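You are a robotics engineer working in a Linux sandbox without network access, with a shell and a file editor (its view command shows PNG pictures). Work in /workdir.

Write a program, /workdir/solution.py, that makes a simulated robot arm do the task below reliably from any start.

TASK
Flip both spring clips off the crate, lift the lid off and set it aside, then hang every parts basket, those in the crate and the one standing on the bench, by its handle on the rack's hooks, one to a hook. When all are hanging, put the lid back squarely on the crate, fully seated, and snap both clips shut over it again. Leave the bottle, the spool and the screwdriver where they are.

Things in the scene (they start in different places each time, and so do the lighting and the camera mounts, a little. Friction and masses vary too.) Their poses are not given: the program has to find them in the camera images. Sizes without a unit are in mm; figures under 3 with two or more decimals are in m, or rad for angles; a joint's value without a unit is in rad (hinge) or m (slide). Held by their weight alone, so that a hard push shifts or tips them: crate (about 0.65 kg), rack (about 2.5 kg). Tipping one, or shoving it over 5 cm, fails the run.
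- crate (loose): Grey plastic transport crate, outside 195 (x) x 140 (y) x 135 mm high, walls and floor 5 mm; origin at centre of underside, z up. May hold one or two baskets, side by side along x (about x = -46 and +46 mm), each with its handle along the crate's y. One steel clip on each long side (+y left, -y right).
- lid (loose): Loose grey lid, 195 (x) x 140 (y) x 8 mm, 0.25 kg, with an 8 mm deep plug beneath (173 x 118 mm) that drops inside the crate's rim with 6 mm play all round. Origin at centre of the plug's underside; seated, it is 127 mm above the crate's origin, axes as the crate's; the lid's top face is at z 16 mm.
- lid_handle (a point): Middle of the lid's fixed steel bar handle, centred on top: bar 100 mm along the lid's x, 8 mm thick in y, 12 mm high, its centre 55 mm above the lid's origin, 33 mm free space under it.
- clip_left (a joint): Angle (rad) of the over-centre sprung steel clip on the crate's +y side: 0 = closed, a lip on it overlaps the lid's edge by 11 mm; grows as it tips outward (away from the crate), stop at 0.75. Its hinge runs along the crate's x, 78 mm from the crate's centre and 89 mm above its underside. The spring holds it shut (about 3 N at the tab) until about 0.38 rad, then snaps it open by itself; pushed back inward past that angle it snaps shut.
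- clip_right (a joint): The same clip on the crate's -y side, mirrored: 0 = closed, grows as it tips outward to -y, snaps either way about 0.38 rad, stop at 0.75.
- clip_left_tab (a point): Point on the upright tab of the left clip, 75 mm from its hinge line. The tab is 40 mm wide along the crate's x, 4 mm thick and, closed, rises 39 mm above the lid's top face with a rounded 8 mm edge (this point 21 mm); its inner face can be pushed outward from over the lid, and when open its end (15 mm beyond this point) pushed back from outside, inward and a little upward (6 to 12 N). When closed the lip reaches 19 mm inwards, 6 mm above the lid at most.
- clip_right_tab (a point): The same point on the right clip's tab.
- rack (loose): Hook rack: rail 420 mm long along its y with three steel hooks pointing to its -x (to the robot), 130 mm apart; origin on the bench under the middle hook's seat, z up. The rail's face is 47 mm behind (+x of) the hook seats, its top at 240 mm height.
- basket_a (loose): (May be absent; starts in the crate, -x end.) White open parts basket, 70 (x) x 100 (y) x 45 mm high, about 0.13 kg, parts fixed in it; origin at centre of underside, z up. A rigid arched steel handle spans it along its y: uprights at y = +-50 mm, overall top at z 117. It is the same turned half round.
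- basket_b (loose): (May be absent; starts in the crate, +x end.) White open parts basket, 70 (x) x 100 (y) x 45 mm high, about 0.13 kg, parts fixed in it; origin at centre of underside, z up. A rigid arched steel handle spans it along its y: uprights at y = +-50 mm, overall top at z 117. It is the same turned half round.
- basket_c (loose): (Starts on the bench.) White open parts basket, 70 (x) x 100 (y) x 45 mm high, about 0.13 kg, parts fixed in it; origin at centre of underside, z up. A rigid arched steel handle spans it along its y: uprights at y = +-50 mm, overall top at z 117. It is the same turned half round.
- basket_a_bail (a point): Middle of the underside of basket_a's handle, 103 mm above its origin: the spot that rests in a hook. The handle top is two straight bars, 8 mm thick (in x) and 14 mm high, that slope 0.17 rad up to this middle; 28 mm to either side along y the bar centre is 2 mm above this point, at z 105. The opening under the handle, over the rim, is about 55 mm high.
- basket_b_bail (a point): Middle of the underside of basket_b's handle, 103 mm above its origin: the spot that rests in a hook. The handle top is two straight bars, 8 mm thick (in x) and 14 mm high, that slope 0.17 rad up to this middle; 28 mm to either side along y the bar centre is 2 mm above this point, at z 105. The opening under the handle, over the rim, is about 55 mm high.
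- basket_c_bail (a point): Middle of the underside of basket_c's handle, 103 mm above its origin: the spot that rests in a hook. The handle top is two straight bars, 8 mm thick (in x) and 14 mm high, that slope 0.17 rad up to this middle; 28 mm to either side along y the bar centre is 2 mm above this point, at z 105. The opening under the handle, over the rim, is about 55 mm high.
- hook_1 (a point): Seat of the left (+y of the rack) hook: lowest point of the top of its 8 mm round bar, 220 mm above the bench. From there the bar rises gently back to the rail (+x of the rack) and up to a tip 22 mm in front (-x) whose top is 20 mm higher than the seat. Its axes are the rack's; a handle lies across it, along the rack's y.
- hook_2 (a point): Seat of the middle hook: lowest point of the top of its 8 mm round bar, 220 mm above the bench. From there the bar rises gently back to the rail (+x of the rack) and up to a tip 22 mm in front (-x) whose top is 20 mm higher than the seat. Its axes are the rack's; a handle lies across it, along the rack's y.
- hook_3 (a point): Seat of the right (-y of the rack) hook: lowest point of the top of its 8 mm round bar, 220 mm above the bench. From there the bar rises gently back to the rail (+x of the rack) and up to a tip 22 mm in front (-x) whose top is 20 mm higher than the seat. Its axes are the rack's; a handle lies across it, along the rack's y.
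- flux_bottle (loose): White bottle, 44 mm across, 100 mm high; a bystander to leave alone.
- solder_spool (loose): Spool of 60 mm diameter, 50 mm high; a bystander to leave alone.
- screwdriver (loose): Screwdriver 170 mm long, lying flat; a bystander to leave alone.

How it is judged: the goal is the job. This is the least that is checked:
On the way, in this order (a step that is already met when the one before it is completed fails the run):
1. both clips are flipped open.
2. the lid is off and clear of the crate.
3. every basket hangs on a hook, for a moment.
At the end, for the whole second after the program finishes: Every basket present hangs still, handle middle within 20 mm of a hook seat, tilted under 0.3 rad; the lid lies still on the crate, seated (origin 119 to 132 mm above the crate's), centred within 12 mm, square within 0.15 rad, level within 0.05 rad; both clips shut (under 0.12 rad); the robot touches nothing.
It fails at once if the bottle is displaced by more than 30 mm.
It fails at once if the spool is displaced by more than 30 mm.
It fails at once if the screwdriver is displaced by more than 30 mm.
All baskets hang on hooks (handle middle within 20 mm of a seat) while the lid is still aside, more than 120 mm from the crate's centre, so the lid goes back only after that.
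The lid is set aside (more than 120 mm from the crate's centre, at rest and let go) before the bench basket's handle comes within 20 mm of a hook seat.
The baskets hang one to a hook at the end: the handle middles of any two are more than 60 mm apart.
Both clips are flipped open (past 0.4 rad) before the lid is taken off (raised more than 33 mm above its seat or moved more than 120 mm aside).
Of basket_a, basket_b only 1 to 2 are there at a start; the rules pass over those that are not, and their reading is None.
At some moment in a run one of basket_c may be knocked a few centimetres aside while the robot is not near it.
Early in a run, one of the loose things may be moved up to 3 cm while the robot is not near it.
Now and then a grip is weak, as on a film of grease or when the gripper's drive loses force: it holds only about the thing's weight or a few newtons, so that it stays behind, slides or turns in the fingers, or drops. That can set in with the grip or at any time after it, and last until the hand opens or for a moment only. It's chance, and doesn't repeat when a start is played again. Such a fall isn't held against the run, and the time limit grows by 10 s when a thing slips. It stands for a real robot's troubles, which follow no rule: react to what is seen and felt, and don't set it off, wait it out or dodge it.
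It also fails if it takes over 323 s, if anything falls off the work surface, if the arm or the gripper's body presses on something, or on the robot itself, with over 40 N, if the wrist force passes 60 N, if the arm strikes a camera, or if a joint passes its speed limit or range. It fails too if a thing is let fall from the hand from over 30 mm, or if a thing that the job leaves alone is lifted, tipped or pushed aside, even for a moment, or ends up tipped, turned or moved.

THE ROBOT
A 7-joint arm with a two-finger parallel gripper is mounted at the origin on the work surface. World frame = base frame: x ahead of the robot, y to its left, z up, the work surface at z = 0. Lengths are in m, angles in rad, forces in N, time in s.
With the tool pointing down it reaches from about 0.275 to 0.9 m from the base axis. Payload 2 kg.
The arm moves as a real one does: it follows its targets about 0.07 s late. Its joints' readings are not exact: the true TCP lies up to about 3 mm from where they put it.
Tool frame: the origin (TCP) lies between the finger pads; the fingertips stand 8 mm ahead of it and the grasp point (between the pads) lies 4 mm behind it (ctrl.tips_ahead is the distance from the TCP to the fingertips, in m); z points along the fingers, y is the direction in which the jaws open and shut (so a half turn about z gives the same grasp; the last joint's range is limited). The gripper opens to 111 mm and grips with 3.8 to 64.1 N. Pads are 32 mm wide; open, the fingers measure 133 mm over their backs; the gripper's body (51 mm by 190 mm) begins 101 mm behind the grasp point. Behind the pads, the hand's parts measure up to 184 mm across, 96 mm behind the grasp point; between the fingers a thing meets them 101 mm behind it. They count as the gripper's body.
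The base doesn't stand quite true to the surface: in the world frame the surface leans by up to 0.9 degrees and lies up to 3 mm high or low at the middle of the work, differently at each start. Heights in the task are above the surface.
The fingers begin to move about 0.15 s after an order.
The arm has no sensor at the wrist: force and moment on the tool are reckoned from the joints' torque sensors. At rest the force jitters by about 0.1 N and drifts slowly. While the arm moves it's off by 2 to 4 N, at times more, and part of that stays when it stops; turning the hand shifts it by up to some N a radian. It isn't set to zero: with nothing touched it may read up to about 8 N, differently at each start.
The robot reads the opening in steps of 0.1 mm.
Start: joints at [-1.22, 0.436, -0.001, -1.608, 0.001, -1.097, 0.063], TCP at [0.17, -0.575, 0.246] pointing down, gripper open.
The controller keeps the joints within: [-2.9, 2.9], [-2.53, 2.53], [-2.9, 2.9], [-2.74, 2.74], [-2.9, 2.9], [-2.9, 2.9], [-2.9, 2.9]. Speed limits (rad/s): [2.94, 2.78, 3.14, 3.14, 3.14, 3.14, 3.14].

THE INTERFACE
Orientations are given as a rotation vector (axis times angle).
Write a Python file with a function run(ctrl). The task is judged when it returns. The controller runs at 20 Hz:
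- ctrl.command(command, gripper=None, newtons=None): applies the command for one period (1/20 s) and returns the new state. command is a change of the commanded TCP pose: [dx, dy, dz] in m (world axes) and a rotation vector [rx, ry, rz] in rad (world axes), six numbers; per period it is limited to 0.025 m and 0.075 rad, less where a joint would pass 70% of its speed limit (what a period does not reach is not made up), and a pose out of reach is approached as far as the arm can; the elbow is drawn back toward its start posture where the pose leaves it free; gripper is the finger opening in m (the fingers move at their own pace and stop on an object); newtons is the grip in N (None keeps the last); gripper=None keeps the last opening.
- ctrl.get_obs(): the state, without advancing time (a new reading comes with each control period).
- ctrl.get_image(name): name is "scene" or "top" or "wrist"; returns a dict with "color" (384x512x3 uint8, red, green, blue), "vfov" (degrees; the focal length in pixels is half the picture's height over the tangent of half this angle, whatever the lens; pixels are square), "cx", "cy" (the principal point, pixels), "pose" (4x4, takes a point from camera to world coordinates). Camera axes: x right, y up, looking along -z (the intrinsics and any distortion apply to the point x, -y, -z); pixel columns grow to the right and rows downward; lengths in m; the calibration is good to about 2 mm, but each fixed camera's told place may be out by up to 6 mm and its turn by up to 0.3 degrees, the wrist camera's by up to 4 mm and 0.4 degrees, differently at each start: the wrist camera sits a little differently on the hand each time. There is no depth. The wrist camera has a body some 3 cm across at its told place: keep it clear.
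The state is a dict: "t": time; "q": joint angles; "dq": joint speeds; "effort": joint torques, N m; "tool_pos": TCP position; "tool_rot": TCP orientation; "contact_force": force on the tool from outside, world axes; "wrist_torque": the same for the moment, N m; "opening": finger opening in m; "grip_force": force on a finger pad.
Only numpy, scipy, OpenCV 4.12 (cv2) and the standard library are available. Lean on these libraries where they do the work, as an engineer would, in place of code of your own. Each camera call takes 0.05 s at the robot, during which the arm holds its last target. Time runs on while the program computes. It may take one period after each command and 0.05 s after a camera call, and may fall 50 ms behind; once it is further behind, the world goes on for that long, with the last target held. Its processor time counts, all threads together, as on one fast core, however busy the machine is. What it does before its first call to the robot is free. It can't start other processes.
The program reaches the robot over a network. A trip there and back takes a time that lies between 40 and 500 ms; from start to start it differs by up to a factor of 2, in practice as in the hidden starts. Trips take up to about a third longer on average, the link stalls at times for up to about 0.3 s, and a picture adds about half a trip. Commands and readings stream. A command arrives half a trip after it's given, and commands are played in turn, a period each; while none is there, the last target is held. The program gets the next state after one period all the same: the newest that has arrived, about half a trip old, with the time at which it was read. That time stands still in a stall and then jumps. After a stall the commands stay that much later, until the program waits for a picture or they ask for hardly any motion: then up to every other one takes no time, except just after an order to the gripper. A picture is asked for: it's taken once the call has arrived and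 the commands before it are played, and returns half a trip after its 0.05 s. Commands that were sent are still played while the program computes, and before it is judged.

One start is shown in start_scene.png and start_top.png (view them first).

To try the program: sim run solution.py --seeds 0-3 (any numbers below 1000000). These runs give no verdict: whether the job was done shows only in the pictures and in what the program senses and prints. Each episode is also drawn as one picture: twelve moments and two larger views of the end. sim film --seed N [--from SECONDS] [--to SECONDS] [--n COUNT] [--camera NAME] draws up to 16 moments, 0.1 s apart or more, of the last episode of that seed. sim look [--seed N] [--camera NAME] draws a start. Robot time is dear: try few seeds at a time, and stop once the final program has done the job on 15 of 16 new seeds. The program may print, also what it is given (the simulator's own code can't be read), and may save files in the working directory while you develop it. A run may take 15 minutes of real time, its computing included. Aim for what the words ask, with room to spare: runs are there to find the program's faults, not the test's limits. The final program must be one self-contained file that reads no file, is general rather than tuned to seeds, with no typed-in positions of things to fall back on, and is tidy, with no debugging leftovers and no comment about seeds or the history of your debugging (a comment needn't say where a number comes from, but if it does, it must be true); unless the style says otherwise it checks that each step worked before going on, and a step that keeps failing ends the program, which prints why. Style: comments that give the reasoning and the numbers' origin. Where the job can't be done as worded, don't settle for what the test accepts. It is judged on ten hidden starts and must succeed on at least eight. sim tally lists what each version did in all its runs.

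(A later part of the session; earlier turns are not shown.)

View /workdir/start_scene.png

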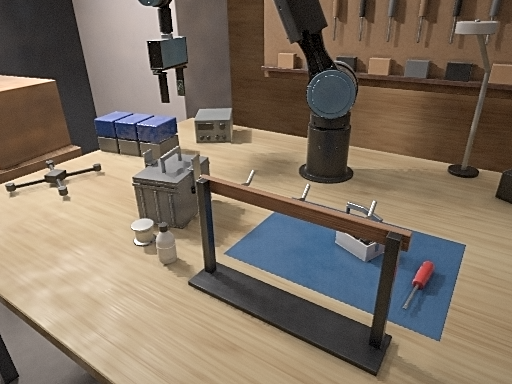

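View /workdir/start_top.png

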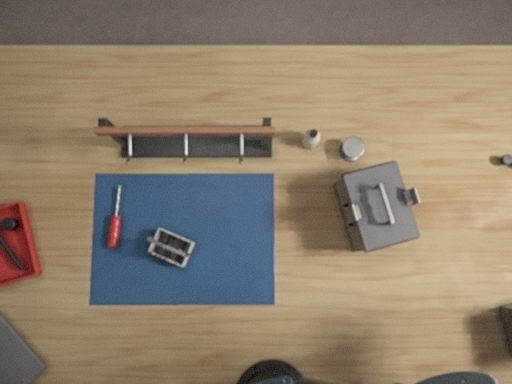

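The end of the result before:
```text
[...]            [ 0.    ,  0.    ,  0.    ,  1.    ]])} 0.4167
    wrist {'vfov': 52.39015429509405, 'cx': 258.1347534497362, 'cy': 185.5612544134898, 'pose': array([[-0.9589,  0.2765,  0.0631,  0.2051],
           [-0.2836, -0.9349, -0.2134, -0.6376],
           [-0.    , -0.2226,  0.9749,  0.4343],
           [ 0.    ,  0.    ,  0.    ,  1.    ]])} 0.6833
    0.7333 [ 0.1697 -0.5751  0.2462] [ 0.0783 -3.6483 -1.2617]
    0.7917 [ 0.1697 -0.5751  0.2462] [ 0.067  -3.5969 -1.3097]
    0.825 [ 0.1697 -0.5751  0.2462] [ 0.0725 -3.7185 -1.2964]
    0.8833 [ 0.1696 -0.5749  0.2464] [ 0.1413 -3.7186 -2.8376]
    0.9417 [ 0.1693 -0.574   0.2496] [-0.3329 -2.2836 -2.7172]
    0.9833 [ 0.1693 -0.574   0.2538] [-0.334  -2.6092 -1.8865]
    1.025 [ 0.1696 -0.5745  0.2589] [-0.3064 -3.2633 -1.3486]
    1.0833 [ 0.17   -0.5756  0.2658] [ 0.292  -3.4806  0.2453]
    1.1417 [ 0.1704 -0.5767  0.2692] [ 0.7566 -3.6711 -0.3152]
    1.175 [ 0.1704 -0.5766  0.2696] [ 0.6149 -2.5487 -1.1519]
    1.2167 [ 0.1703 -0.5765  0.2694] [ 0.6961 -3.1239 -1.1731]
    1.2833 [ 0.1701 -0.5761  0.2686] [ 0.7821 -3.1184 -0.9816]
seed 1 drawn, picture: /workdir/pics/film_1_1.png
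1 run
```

```bash
cd /workdir; cat > p1.py <<'E'
import numpy as np, pickle
from scipy.spatial.transform import Rotation as Ro
def down(y,tilt=0): return Ro.from_euler('z',y)*Ro.from_euler('y',tilt)*Ro.from_euler('x',np.pi)
def run(ctrl):
    np.set_printoptions(precision=4,suppress=True)
    o=ctrl.get_obs(); S={'p':o['tool_pos'].copy(),'R':Ro.from_rotvec(o['tool_rot'])}
    D=[];L=[]
    def hold(n,g=None):
        for i in range(n): L.append((S['p'].copy(),ctrl.command(np.zeros(6),gripper=g)))
    def move(p,R):
        p=np.array(p);d=p-S['p'];w=(R*S['R'].inv()).as_rotvec()
        n=int(20*max(0.6,np.linalg.norm(d)/0.18,np.linalg.norm(w)/0.65))
        u=np.linspace(0,1,n+1);s=np.diff(u**3*(10-15*u+6*u*u))
        for k in s:
            S['p']=S['p']+k*d
            L.append((S['p'].copy(),ctrl.command(np.r_[k*d,k*w])))
        S['R']=R; hold(8)
    def pic(n='wrist'):
        im=ctrl.get_image(n);im['obs']=ctrl.command(np.zeros(6));im['name']=n;D.append(im);o=im['obs']
        print(len(D)-1,n,o['t'],o['tool_pos']-S['p'],(Ro.from_rotvec(o['tool_rot'])*S['R'].inv()).as_rotvec(),o['q'],o['contact_force'])
    pic('top');pic('scene');pic()
    move([0.17,-0.575,0.33],S['R'])
    move([0.46,-0.19,0.33],down(0.2));pic();pic('top');pic('scene')
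    move([0.46,-0.19,0.26],down(0.2));pic()
    move([0.46,-0.19,0.28],down(1.77));pic()
    move([0.46,-0.10,0.26],down(1.57,0.4));pic()
    move([0.40,-0.19,0.26],down(0.2,-0.5));pic()
    move([0.40,0.28,0.30],down(1.3));pic()
    move([0.39,0.28,0.19],down(1.3));pic()
    hold(25,0.04);pic();hold(20,0.0);pic();hold(30,0.111)
    move([0.38,0.28,0.19],down(0.0));pic()
    move([0.45,0.25,0.38],down(0.0));
    move([0.63,0.22,0.40],down(0.0));pic()
    move([0.60,0.22,0.33],down(0.0,-0.4));pic()
    move([0.62,0.22,0.33],down(1.57));pic()
    move([0.62,0.10,0.33],down(1.57));pic();pic('top');pic('scene')
    pickle.dump((D,L),open('d/p1.pkl','wb'))
E
python3 -c "
import pickle,numpy as np
im=pickle.load(open('d/p0.pkl','rb'))['top'];f=192/np.tan(np.radians(im['vfov']/2));T=im['pose']
for u,v,z in [(352,217,.143),(168,255,.045),(194,145,.22),(303,140,.05),(350,151,.05),(110,215,.01),(505,165,.03),(500,320,.1),(82,302,0),(268,172,0)]:
  d=T[:3,:3]@[(u-im['cx'])/f,-(v-im['cy'])/f,-1];print(T[:3,3]+d*(z-T[2,3])/d[2])
"
```

```text
[ 0.46673423 -0.19887711  0.143     ]
[0.36706795 0.26084661 0.045     ]
[0.62082091 0.18289314 0.22      ]
[ 0.67901768 -0.09017447  0.05      ]
[ 0.65143954 -0.21707167  0.05      ]
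[0.47125887 0.4259206  0.01      ]
[ 0.62531843 -0.64987681  0.03      ]
[ 0.21899337 -0.57718367  0.1       ]
[0.23966827 0.4905062  0.        ]
[5.98472470e-01 5.33586543e-04 0.00000000e+00]
```

```bash
cd /workdir; sed -i 's/0.63,0.22,0.40/0.63,0.18,0.40/;s/0.60,0.22,0.33/0.58,0.18,0.33/;s/0.62,0.22,0.33/0.62,0.18,0.33/;s/0.62,0.10,0.33/0.62,0.06,0.33/;s/0.40,0.28,0.30/0.37,0.26,0.30/;s/0.39,0.28,0.19/0.37,0.26,0.19/;s/0.38,0.28,0.19/0.36,0.26,0.19/' p1.py; sim run p1.py --seeds 1
cat > mont.py <<'E'
import cv2,numpy as np
def mont(I,fn,cols=3,s=1):
    I=[cv2.resize(i,None,fx=s,fy=s,interpolation=cv2.INTER_CUBIC) if s!=1 else i for i in I]
    while len(I)%cols: I.append(I[0]*0)
    cv2.imwrite(fn,np.vstack([np.hstack(I[i:i+cols]) for i in range(0,len(I),cols)])[:,:,::-1])
E
python3 -c "
import pickle;from mont import *
D,L=pickle.load(open('d/p1.pkl','rb'))
mont([D[i]['color'] for i in (3,6,7,8,9,10)],'m.png',2,2)
mont([D[i]['color'] for i in (11,12,13,14,15,16,17,18)],'m2.png',3,1.3)
"
```

View /workdir/m.png

View /workdir/m2.png

```text
seed 1: ran (37.91 s)
  peaks (forces smoothed over 0.04 s; joint_speed as a share of its limit): {'wrist_N': 2.77, 'joint_speed': 0.7}
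  printed:
    0 top 0.2333 [ 0. -0.  0.] [ 0. -0. -0.] [-1.2196  0.4363 -0.0011 -1.609   0.0007 -1.0971  0.063 ] [ 0.1163 -3.7693 -1.2922]
    1 scene 0.55 [-0. -0.  0.] [-0. -0. -0.] [-1.2196  0.4363 -0.0011 -1.609   0.0007 -1.0971  0.063 ] [ 0.0706 -3.6881 -1.1396]
    2 wrist 0.8583 [-0. -0.  0.] [-0.  0. -0.] [-1.2196  0.4363 -0.0011 -1.609   0.0007 -1.0971  0.063 ] [ 0.0262 -3.6802 -1.2883]
    3 wrist 5.2583 [ 0.0001 -0.0003  0.0002] [-0.     -0.0006  0.0003] [-0.4955  0.1571  0.2107 -1.7786 -0.0348 -1.209  -0.4753] [ 0.7666  3.3189 -1.5627]
    4 top 5.5583 [ 0.0001 -0.0005  0.0004] [ 0.     -0.0011 -0.0001] [-0.4932  0.1573  0.2074 -1.7778 -0.0341 -1.209  -0.4761] [ 0.891   3.1562 -1.3682]
    5 scene 5.875 [-0.     -0.0006  0.0003] [ 0.     -0.0007 -0.0003] [-0.4881  0.1584  0.2015 -1.7768 -0.0335 -1.2091 -0.477 ] [ 0.8295  3.1897 -1.3255]
    6 wrist 7.2083 [ 0.0001 -0.0004  0.001 ] [-0.0007 -0.0019  0.0002] [-0.4043  0.2301  0.1072 -1.8674 -0.0283 -1.0436 -0.4859] [ 2.6127  4.1292 -1.2356]
    7 wrist 10.3167 [ 0.0001 -0.0003  0.0002] [0.0007 0.0002 0.0002] [-0.4079  0.2129  0.1104 -1.838  -0.0255 -1.0925 -2.0585] [-5.4912  5.3067 -0.9015]
    8 wrist 11.6917 [-0.0005 -0.0089  0.0019] [0.0343 0.0059 0.0137] [ 0.0548  0.1982  0.0591 -2.0215 -0.446  -1.0134 -1.2158] [-4.0428  6.1809 -3.852 ]
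    9 wrist 14.8667 [-0.0001 -0.0082  0.0018] [-0.0013 -0.0362  0.0139] [-0.4826  0.0463 -0.2365 -2.1606  0.687  -0.7122 -1.4127] [-1.0226  4.1531  0.2317]
    10 wrist 18.1167 [-0.0003 -0.0081  0.0016] [ 0.0329 -0.0098  0.0169] [ 0.3993  0.0591  0.2909 -1.9649  0.0028 -1.0917 -0.6287] [-2.9082  5.881  -1.1191]
    11 wrist 19.4417 [-0.0001 -0.008   0.0024] [ 0.0338 -0.0112  0.0168] [ 0.5335  0.2059  0.1572 -2.0985 -0.0176 -0.8098 -0.6178] [-2.6967  4.3856 -1.4555]
    12 wrist 21.025 [-0.0003 -0.008   0.0017] [ 0.0332 -0.0098  0.0167] [ 0.6217  0.2248  0.054  -2.0772  0.011  -0.8117 -0.65  ] [-3.1315  4.1567 -1.3773]
    13 wrist 22.3333 [-0.0003 -0.0081  0.0017] [ 0.0333 -0.0099  0.0166] [ 0.6673  0.2346  0.0003 -2.066   0.0278 -0.813  -0.6679] [-2.916   4.4111 -0.9887]
    14 wrist 26.5583 [-0.0003 -0.0082  0.0018] [-0.0006 -0.0343  0.0161] [ 0.9336  0.2782 -0.2586 -2.0387  0.0668 -0.8082  0.6238] [ 3.0001  3.1546 -1.6015]
    15 wrist 29.975 [-0.0006 -0.0079  0.0018] [-0.0004 -0.0341  0.0169] [ 0.3815  0.4456 -0.0822 -1.2181  0.0251 -1.4468  0.2882] [ 1.9282  2.6537 -0.8131]
    16 wrist 31.3083 [ 0.001  -0.0094  0.0018] [-0.0076 -0.0315  0.0123] [ 0.6412  0.2075 -0.22   -1.8409 -0.2052 -0.715   0.5501] [0.2067 2.4079 0.32  ]
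    17 wrist 34.4667 [ 0.0001 -0.0081  0.0022] [ 0.0319 -0.0008  0.0165] [ 0.2176  0.4253  0.1447 -1.3972 -0.0308 -1.3118 -1.2296] [-5.1514  5.1113 -1.2832]
    18 wrist 35.8417 [-0.0002 -0.0073  0.0022] [ 0.032  -0.0004  0.0178] [ 0.0752  0.4003  0.078  -1.4372  0.0014 -1.3003 -1.4412] [-5.2921  5.7167 -0.8753]
    19 top 36.1583 [-0.0001 -0.0076  0.0023] [ 0.0322 -0.0008  0.0172] [ 0.0748  0.4003  0.0775 -1.4369  0.0017 -1.3003 -1.4414] [-5.4095  5.7305 -0.8456]
    20 scene 36.4667 [ 0.0002 -0.0084  0.0022] [ 0.0319 -0.0008  0.0161] [ 0.0744  0.4008  0.0767 -1.4365  0.0017 -1.3003 -1.4416] [-5.6131  5.6016 -0.7242]
seed 1 drawn, picture: /workdir/pics/film_2_1.png
1 run
```

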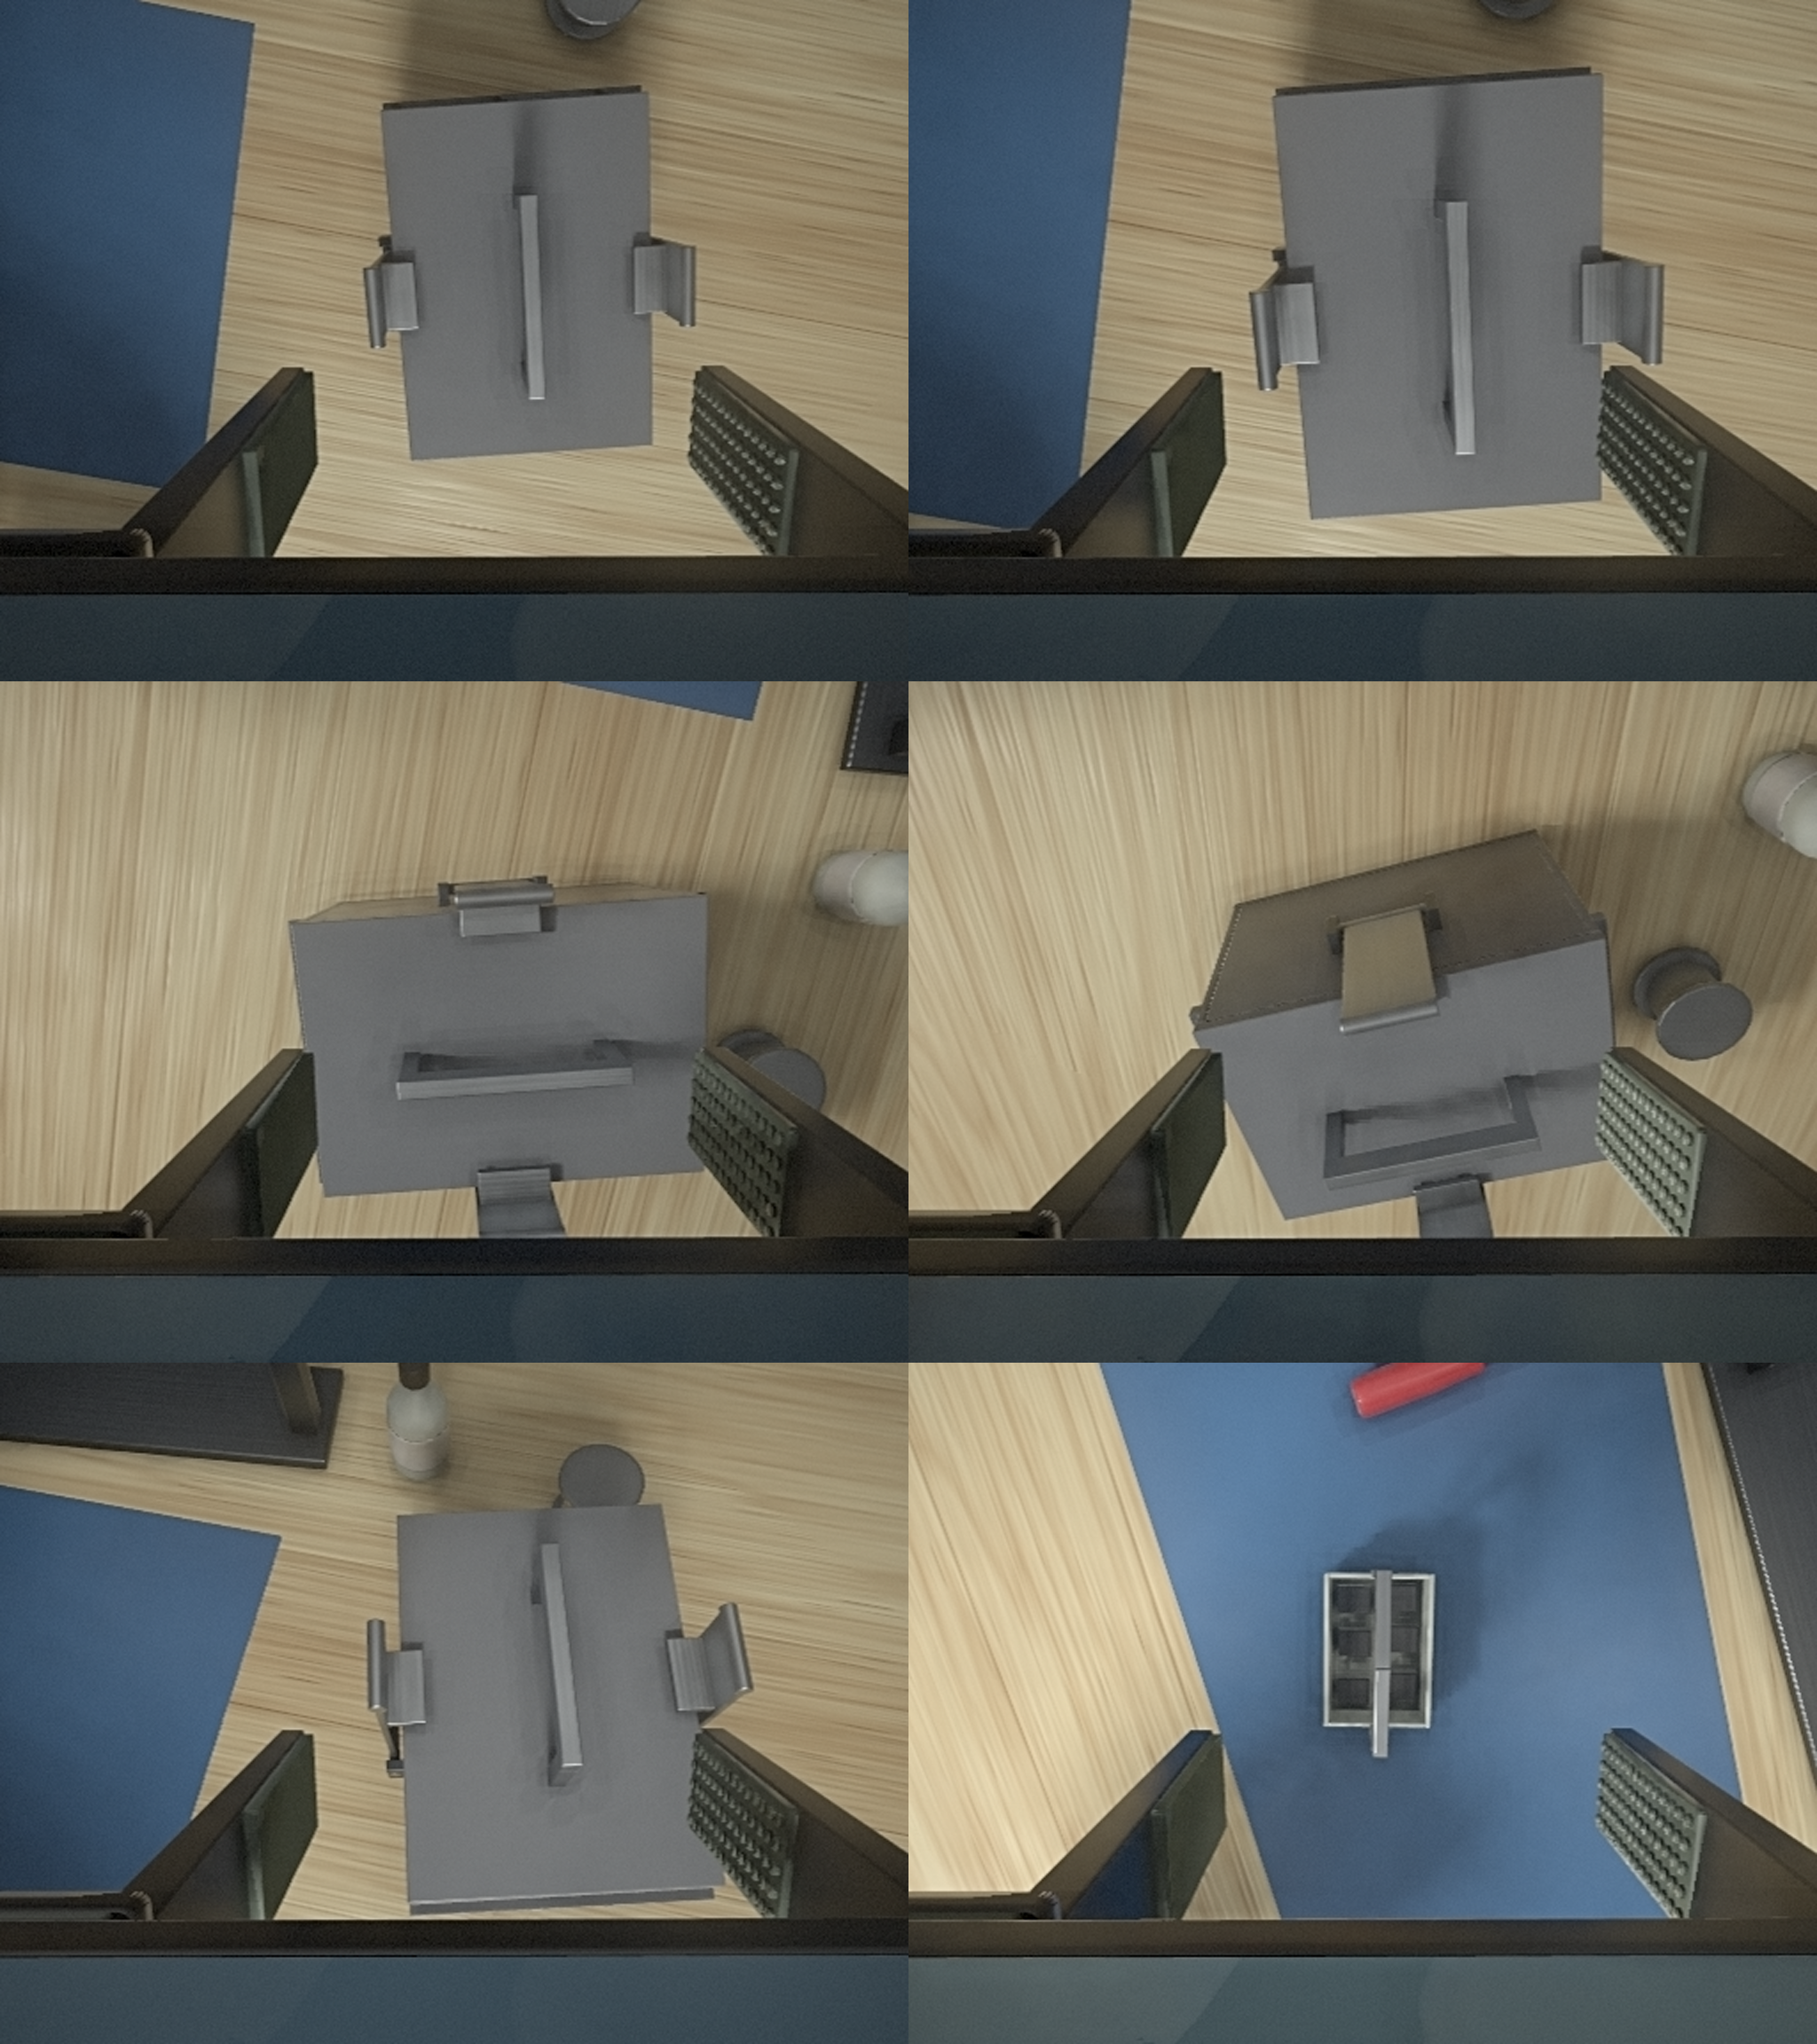

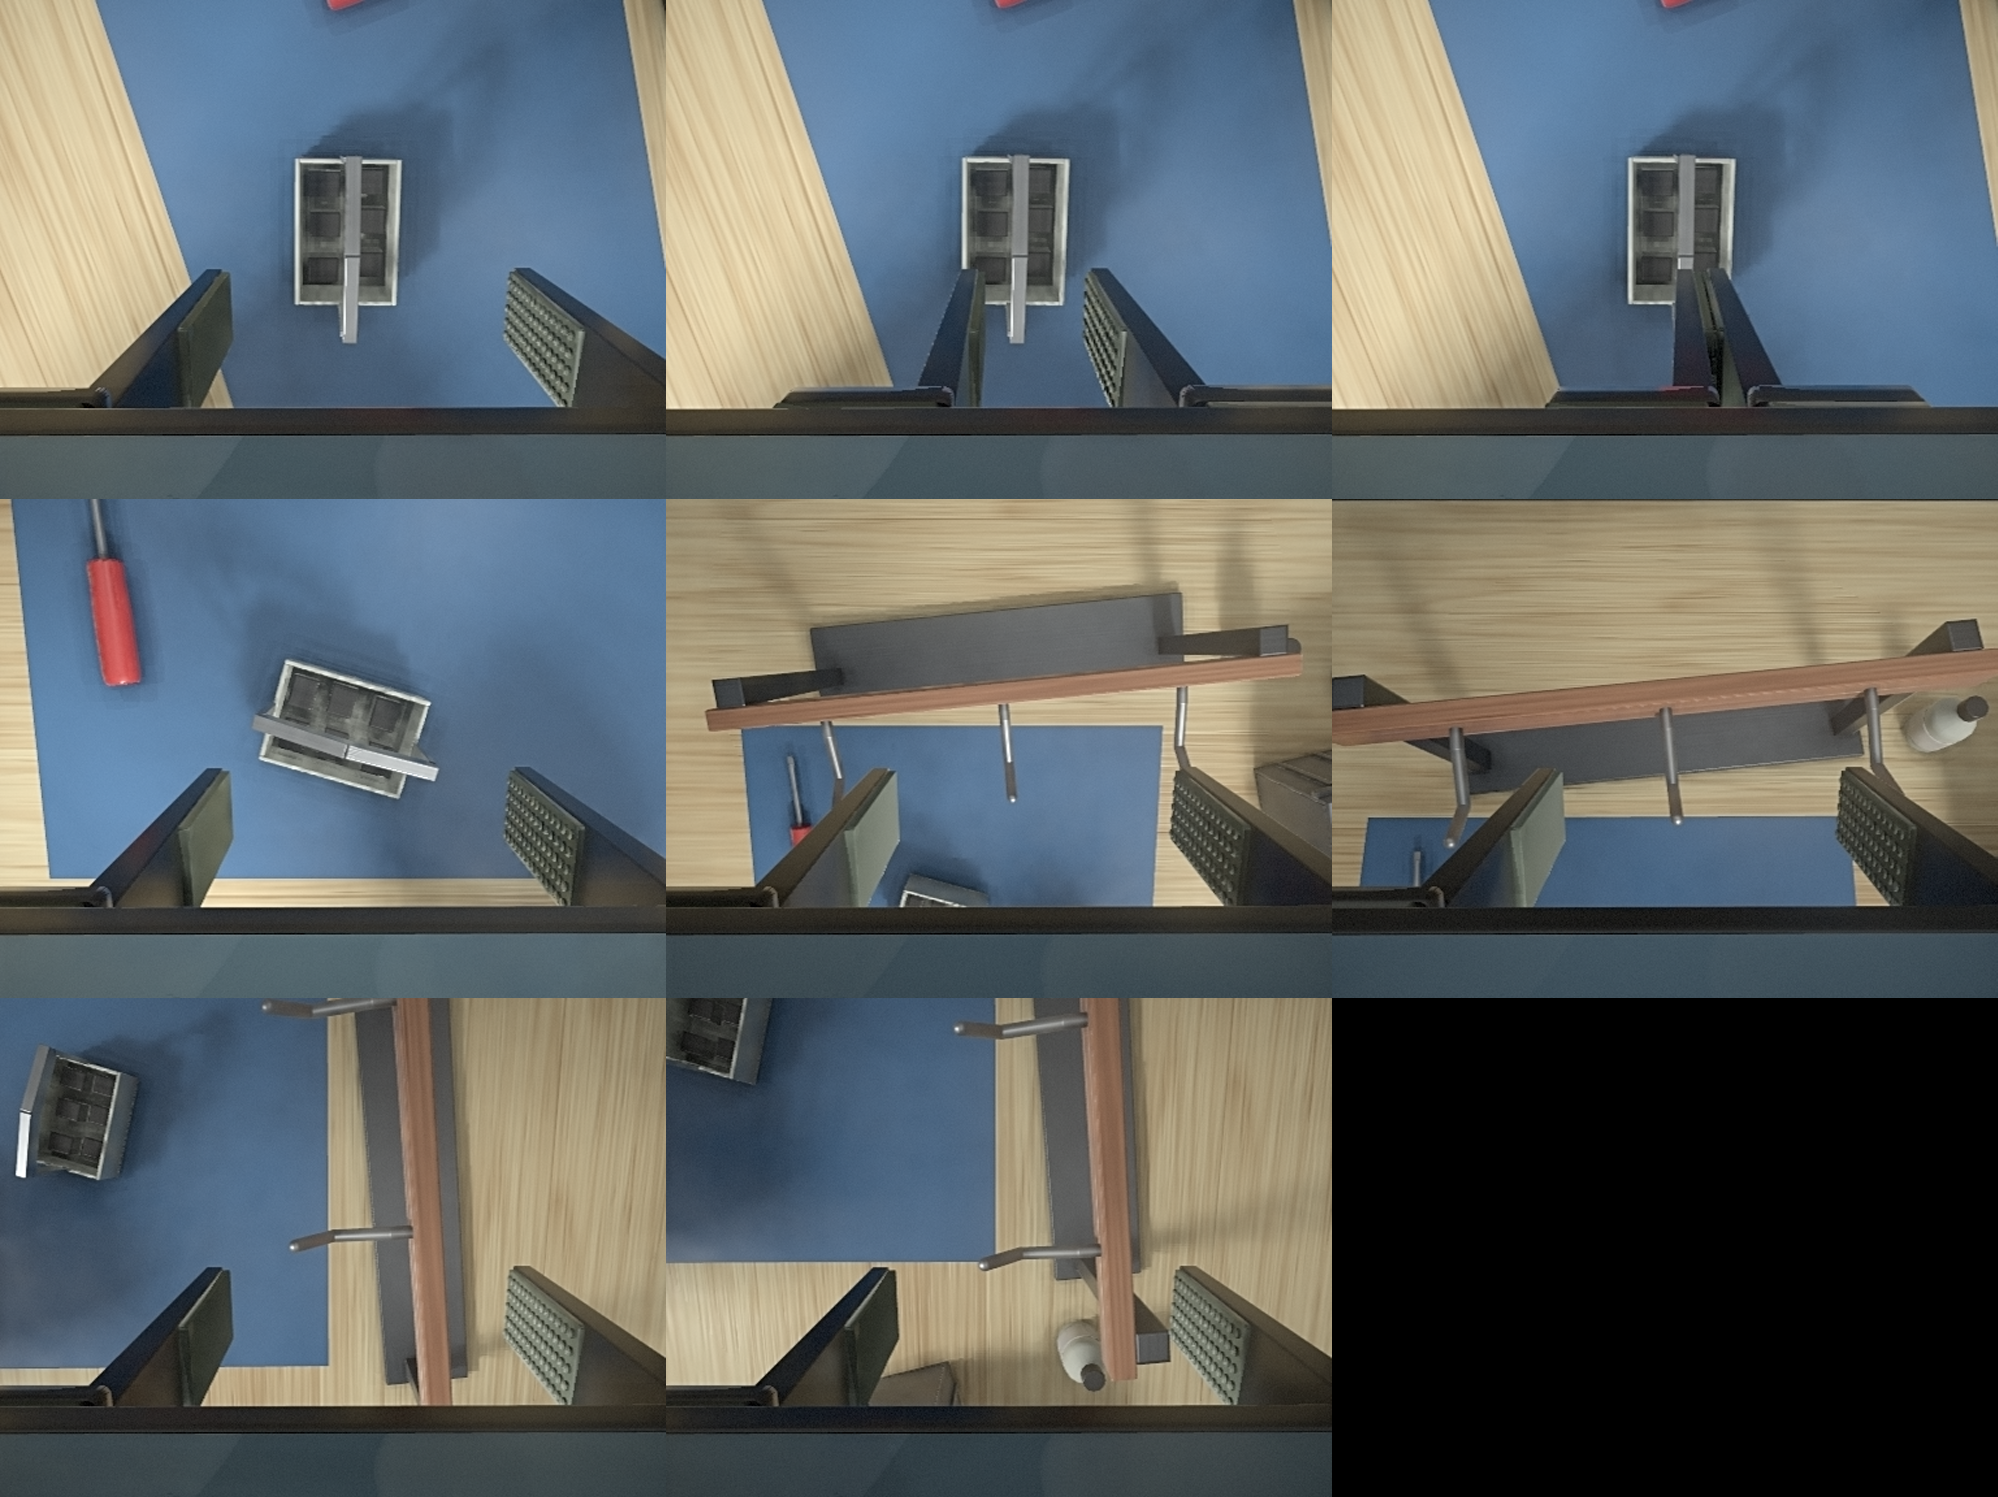

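```bash
cd /workdir; cat > vis.py <<'E'
import itertools

import cv2
import numpy as np
from scipy.optimize import least_squares
from scipy.spatial.transform import Rotation

MM = 1e-3


# ------------------------------------------------------------------ geometry

def frame(xyz=(0, 0, 0), rotvec=(0, 0, 0)):
    T = np.eye(4)
    T[:3, :3] = cv2.Rodrigues(np.array(rotvec, float))[0]
    T[:3, 3] = xyz
    return T


def flat(x, y, z, yaw):
    return frame((x, y, z), (0, 0, yaw))


def apply(T, points):
    return np.asarray(points, float) @ T[:3, :3].T + T[:3, 3]


inv = np.linalg.inv


def yaw_of(T):
    return np.arctan2(T[1, 0], T[0, 0])


def tilt_of(T):
    return np.arccos(np.clip(T[2, 2], -1, 1))


def wrap(angle, period=2 * np.pi):
    return (angle + period / 2) % period - period / 2


def rotvec_of(R):
    return Rotation.from_matrix(R[:3, :3]).as_rotvec()


def box(x, y, z, place=np.eye(4)):
    """A box from its (low, high) limits in mm, as (frame, half sizes)."""
    limits = np.sort(np.array([x, y, z], float), axis=1) * MM
    return place @ frame(limits.mean(1)), (limits[:, 1] - limits[:, 0]) / 2


def hidden(points, eye, boxes):
    """Which points have a box between them and the eye (slab test)."""
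    out = np.zeros(len(points), bool)
    for T, half in boxes:
        start = (points - T[:3, 3]) @ T[:3, :3]
        ray = (eye - T[:3, 3]) @ T[:3, :3] - start + 1e-12
        half = half - 0.2 * MM          # so that a box does not hide its own near edges
        a, b = (-half - start) / ray, (half - start) / ray
        enter, leave = np.minimum(a, b).max(1), np.maximum(a, b).min(1)
        out |= (enter < leave) & (leave > 0) & (enter < 1)
    return out


class Shape:
    """Boxes and round rods, with points sampled along the edges that a camera can see."""

    def __init__(self, boxes, rods=(), step=4 * MM):
        self.boxes = list(boxes)
        points, along, radii = [], [], []
        for T, half in self.boxes:
            for k in range(3):
                i, j = (k + 1) % 3, (k + 2) % 3
                n = max(1, round(2 * half[k] / step))
                for si, sj in itertools.product((-1, 1), repeat=2):
                    p = np.zeros((n, 3))
                    p[:, k] = ((np.arange(n) + 0.5) / n * 2 - 1) * half[k]
                    p[:, i], p[:, j] = si * half[i], sj * half[j]
                    # A true edge has material in one or three of the quadrants around it;
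                    # two or four mean a seam between boxes.
                    filled = sum(self._inside(apply(T, p) + 0.3 * MM * (a * T[:3, i] + b * T[:3, j]))
                                 for a, b in itertools.product((-1, 1), repeat=2))
                    p = apply(T, p[filled % 2 == 1])
                    points += list(p)
                    along += [T[:3, k]] * len(p)
                    radii += [0.0] * len(p)
        for a, b, radius in rods:
            a, b = np.array(a) * MM, np.array(b) * MM
            length = np.linalg.norm(b - a)
            n = max(1, round(2 * length / step))
            for side in (-1, 1):
                points += [a + (b - a) * (i + 0.5) / n for i in range(n)]
                along += [(b - a) / length] * n
                radii += [side * radius * MM] * n
        self.points, self.along, self.radii = np.array(points), np.array(along), np.array(radii)

    def _inside(self, points):
        return np.any([(np.abs((points - T[:3, 3]) @ T[:3, :3]) < half).all(1)
                       for T, half in self.boxes], axis=0).astype(int)

    def at(self, pose):
        return [(pose @ T, half) for T, half in self.boxes]

    def edges(self, pose, view, others=()):
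        """Visible edge points and their directions, in the shape's own frame."""
        eye = apply(inv(pose), view.pose[:3, 3])
        side = np.cross(self.along, eye - self.points)
        side /= np.linalg.norm(side, axis=1, keepdims=True) + 1e-12
        points = self.points + side * self.radii[:, None]      # a rod shows its outline
        world = apply(pose, points)
        keep = view.shows(view.project(world))
        keep[keep] = ~hidden(world[keep], view.pose[:3, 3], self.at(pose) + list(others) + view.hand)
        return points[keep], self.along[keep]


# -------------------------------------------------------------------- vision

class View:
    """One picture with its camera."""

    def __init__(self, image, correction=np.eye(4), hand=()):
        self.rgb = image["color"]
        self.told = np.array(image["pose"])
        self.pose = self.told @ correction
        self.hand = list(hand)
        self.focal = self.rgb.shape[0] / 2 / np.tan(np.radians(image["vfov"]) / 2)
        self.centre = np.array([image["cx"], image["cy"]])
        # On a log scale an edge is as strong in shadow as in full light.
        self.log = np.log(cv2.GaussianBlur(self.rgb.astype(np.float32), (0, 0), 0.8) + 25)
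        self.gx = cv2.Sobel(self.log, cv2.CV_32F, 1, 0, scale=1 / 8)
        self.gy = cv2.Sobel(self.log, cv2.CV_32F, 0, 1, scale=1 / 8)

    def project(self, points, pose=None):
        pose = self.pose if pose is None else pose
        c = (points - pose[:3, 3]) @ pose[:3, :3]
        return self.centre + self.focal * c[..., :2] * (1, -1) / np.maximum(-c[..., 2:], 1e-3)

    def on_plane(self, pixel, z):
        u, v = (np.asarray(pixel) - self.centre) / self.focal
        ray = self.pose[:3, :3] @ (u, -v, -1)
        return self.pose[:3, 3] + ray * (z - self.pose[2, 3]) / ray[2]

    def shows(self, px):
        return ((px > 4) & (px < np.array(self.rgb.shape[1::-1]) - 5)).all(-1)

    def normals(self, points, along):
        px = self.project(points)
        t = self.project(points + MM * along) - px
        t /= np.linalg.norm(t, axis=1, keepdims=True) + 1e-9
        return px, t[:, ::-1] * (1, -1)

    def strength(self, px, normal):
        """Contrast at px (n, m, 2) of edges with the given normals (n, 2)."""
        px = px.astype(np.float32)
        gx, gy = (cv2.remap(g, px, None, cv2.INTER_LINEAR) for g in (self.gx, self.gy))
        nx, ny = normal.astype(np.float32).T[:, :, None, None]
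        across, lengthwise = gx * nx + gy * ny, gy * nx - gx * ny
        return np.sqrt(np.maximum((across ** 2 - 2 * lengthwise ** 2).mean(-1), 0))

    def match(self, points, along, reach):
        """For each model point, the best picture edge within reach pixels across it."""
        px, normal = self.normals(points, along)
        offsets = np.arange(-np.ceil(reach) - 1, np.ceil(reach) + 1.1, 0.5)
        s = self.strength(px[:, None] + offsets[:, None] * normal[:, None], normal)
        mid = s[:, 1:-1]
        peak = (mid >= s[:, :-2]) & (mid > s[:, 2:]) & (mid > FAINT)
        merit = peak * mid / (mid + CLEAR) * np.exp(-0.5 * (offsets[1:-1] / reach * 1.5) ** 2)
        k, i = merit.argmax(1) + 1, np.arange(len(px))
        found = peak.any(1)
        a, b, c = s[i, k - 1], s[i, k], s[i, k + 1]
        shift = offsets[k] + found * 0.25 * (a - c) / np.minimum(a - 2 * b + c, -1e-9)
        return px + shift[:, None] * normal, normal, found * b / (b + CLEAR), shift


FAINT = 0.012       # log contrast per pixel below which an edge is noise
CLEAR = 0.04        # and at which it gets half of the full weight


def search(shape, pose, view, span, turn, others=(), grain=1.5):
    """Slide and turn a shape over a grid about pose; the best pose and its edge score."""
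    depth = np.linalg.norm(view.pose[:3, 3] - pose[:3, 3])
    step = grain * depth / view.focal
    line = step * np.arange(-np.ceil(span / step), np.ceil(span / step) + 1)
    shifts = np.array([(x, y, 0) for x in line for y in line])
    turns = np.ceil(turn * np.abs(shape.points[:, :2]).max() / step)
    best = (pose, 0.0)
    for angle in np.linspace(-turn, turn, 2 * int(turns) + 1):
        T = frame(pose[:3, 3], (0, 0, angle)) @ frame(-pose[:3, 3]) @ pose
        points, along = shape.edges(T, view, others)
        if len(points) < 15:
            continue
        pick = np.linspace(0, len(points) - 1, min(len(points), 160)).astype(int)
        points, along = apply(T, points[pick]), along[pick] @ T[:3, :3].T
        s = view.strength(view.project(points[:, None] + shifts), view.normals(points, along)[1])
        score = (s / (s + CLEAR)).mean(0)
        if score.max() > best[1]:
            best = (frame(shifts[score.argmax()]) @ T, float(score.max()))
    return best


def support(shape, pose, view, others=()):
    """The share of the shape's visible edges that the picture shows where they belong."""
    points, along = shape.edges(pose, view, others)
    if len(points) < 10:
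        return 0.0
    _, _, weight, shift = view.match(apply(pose, points), along @ pose[:3, :3].T, 1.5)
    return float(np.mean((weight > 0) & (np.abs(shift) < 1.2)))


def fit(shape, pose, views, spread, others=(), camera_spread=None, reaches=(5, 3, 2, 1.5)):
    """Refine a pose so that the shape's edges fall on those in the views.

    spread holds the prior's standard deviations (three shifts, three turns, world axes).
    With camera_spread the wrist camera's mounting is fitted too and returned as well.
    """
    sigma = np.r_[spread, camera_spread if camera_spread is not None else []]
    x = np.zeros(len(sigma))

    def unpack(x):
        d = x * sigma
        T = frame(pose[:3, 3] + d[:3], d[3:6]) @ frame(-pose[:3, 3]) @ pose
        return T, frame(d[6:9], d[9:]) if len(d) > 6 else None

    for reach in reaches:
        T, mount = unpack(x)
        pairs = []
        for view in views:
            if mount is not None:
                view.pose = view.told @ mount
            points, along = shape.edges(T, view, others)
            if len(points):
                target, normal, weight, shift = view.match(apply(T, points), along @ T[:3, :3].T, reach)
                weight = np.sqrt(weight / (1 + (2.5 * shift / reach) ** 2))
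                pairs.append((view, points, target, normal * weight[:, None]))

        def residuals(x):
            T, mount = unpack(x)
            errors = [((view.project(apply(T, points), None if mount is None else view.told @ mount)
                        - target) * normal).sum(1) for view, points, target, normal in pairs]
            # Neighbouring points err together, so each counts as if good to 2 pixels only.
            return np.concatenate([e / 2 for e in errors] + [x])

        x = least_squares(residuals, x, method="lm", max_nfev=4 * len(x) + 8).x
    T, mount = unpack(x)
    return T if mount is None else (T, mount)
E
cat > tri.py <<'E'
from vis import *
import pickle
np.set_printoptions(precision=4,suppress=True)
D,L=pickle.load(open('d/p1.pkl','rb'));V=[View(d) for d in D]
def P(i,u,v,z,ox,oy): return V[i].on_plane(((u-ox)/1.3,(v-oy)/1.3),z)
def tri(obs):
    r=least_squares(lambda p:np.concatenate([V[i].project(p)-px for i,px in obs]),[0.6,0.2,0.1]);return r.x,r.fun
o={15:(666,499),16:(1332,499),17:(0,998),18:(666,998)}
def t(*a): return tri([(i,((u-o[i][0])/1.3,(v-o[i][1])/1.3)) for i,u,v in a])
tip2,r=t((15,1012,799),(16,1677,820),(17,294,1247),(18,959,1029));print(tip2,r)
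print('tip3',t((18,985,1265),(15,1200,790)))
a=P(15,706,711,.24,666,499);b=P(15,1302,653,.24,666,499);print(a,b,np.linalg.norm(a-b))
yaw=np.arctan2(*(a-b)[[1,0]])-np.pi/2
T=flat(tip2[0]+.022*np.cos(yaw),tip2[1]+.022*np.sin(yaw),0,yaw);print(T[:3,3],yaw)
for n,i,u,v,z in [('railb',15,706,711,.24),('railf',15,708,729,.24),('railb',15,1302,653,.24),('railf',15,1302,674,.24),('post',15,713,681,.24),('post',15,744,679,.24),('post',15,745,703,.24),('post',15,1260,627,.24),('post',15,1288,626,.24),('base',15,811,628,.012),('base',15,1181,593,.012),('base',17,387,1384,.012),('base',17,467,1378,.012),('seat',17,333,1236,.216)]:
    print(n,apply(inv(T),P(i,u,v,z,*o[i]))*1000)
for i in (3,7):
    ob=D[i]['obs'];print(inv(frame(ob['tool_pos'],ob['tool_rot']))@D[i]['pose'])
from mont import *
mont([D[8]['color'][50:330,130:420],D[9]['color'][50:330,150:440],D[14]['color'][50:330,130:420],D[17]['color'][50:330,130:420]],'m.png',2,3.2)
E
python3 tri.py
```

View /workdir/m.png

```text
[0.5801 0.1771 0.235 ] [ 3.5101 -0.058   3.7792  2.4872  0.2145 -3.1807  2.1133 -2.9967]
tip3 (array([0.5946, 0.0501, 0.2527]), array([-0.0824, -0.1372,  0.1704, -0.0957]))
[0.6416 0.3963 0.24  ] [ 0.6895 -0.0159  0.24  ] 0.41497361700429447
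[0.6019 0.1797 0.    ] 0.11578409714040006
railb [ 64.4164 210.6074 240.    ]
railf [ 51.6983 211.8248 240.    ]
railb [  64.4164 -204.3663  240.    ]
railf [  50.0204 -204.5675  240.    ]
post [ 84.5487 201.4955 240.    ]
post [ 83.8371 179.875  240.    ]
post [ 67.3273 182.3669 240.    ]
post [  84.6907 -175.7019  240.    ]
post [  83.5224 -194.6419  240.    ]
base [128.1127 210.4265  12.    ]
base [ 126.0472 -202.6191   12.    ]
base [  37.6902 -208.1706   12.    ]
base [ 124.4802 -209.8202   12.    ]
seat [  0.2574  -1.7436 216.    ]
[[ 0.0003  0.9751  0.2215  0.0696]
 [ 1.     -0.0002 -0.0003 -0.016 ]
 [-0.0003  0.2215 -0.9751 -0.1884]
 [ 0.      0.      0.      1.    ]]
[[ 0.0007  0.9751  0.2217  0.0698]
 [ 1.     -0.0006 -0.0004 -0.0163]
 [-0.0003  0.2217 -0.9751 -0.1883]
 [ 0.      0.      0.      1.    ]]
```

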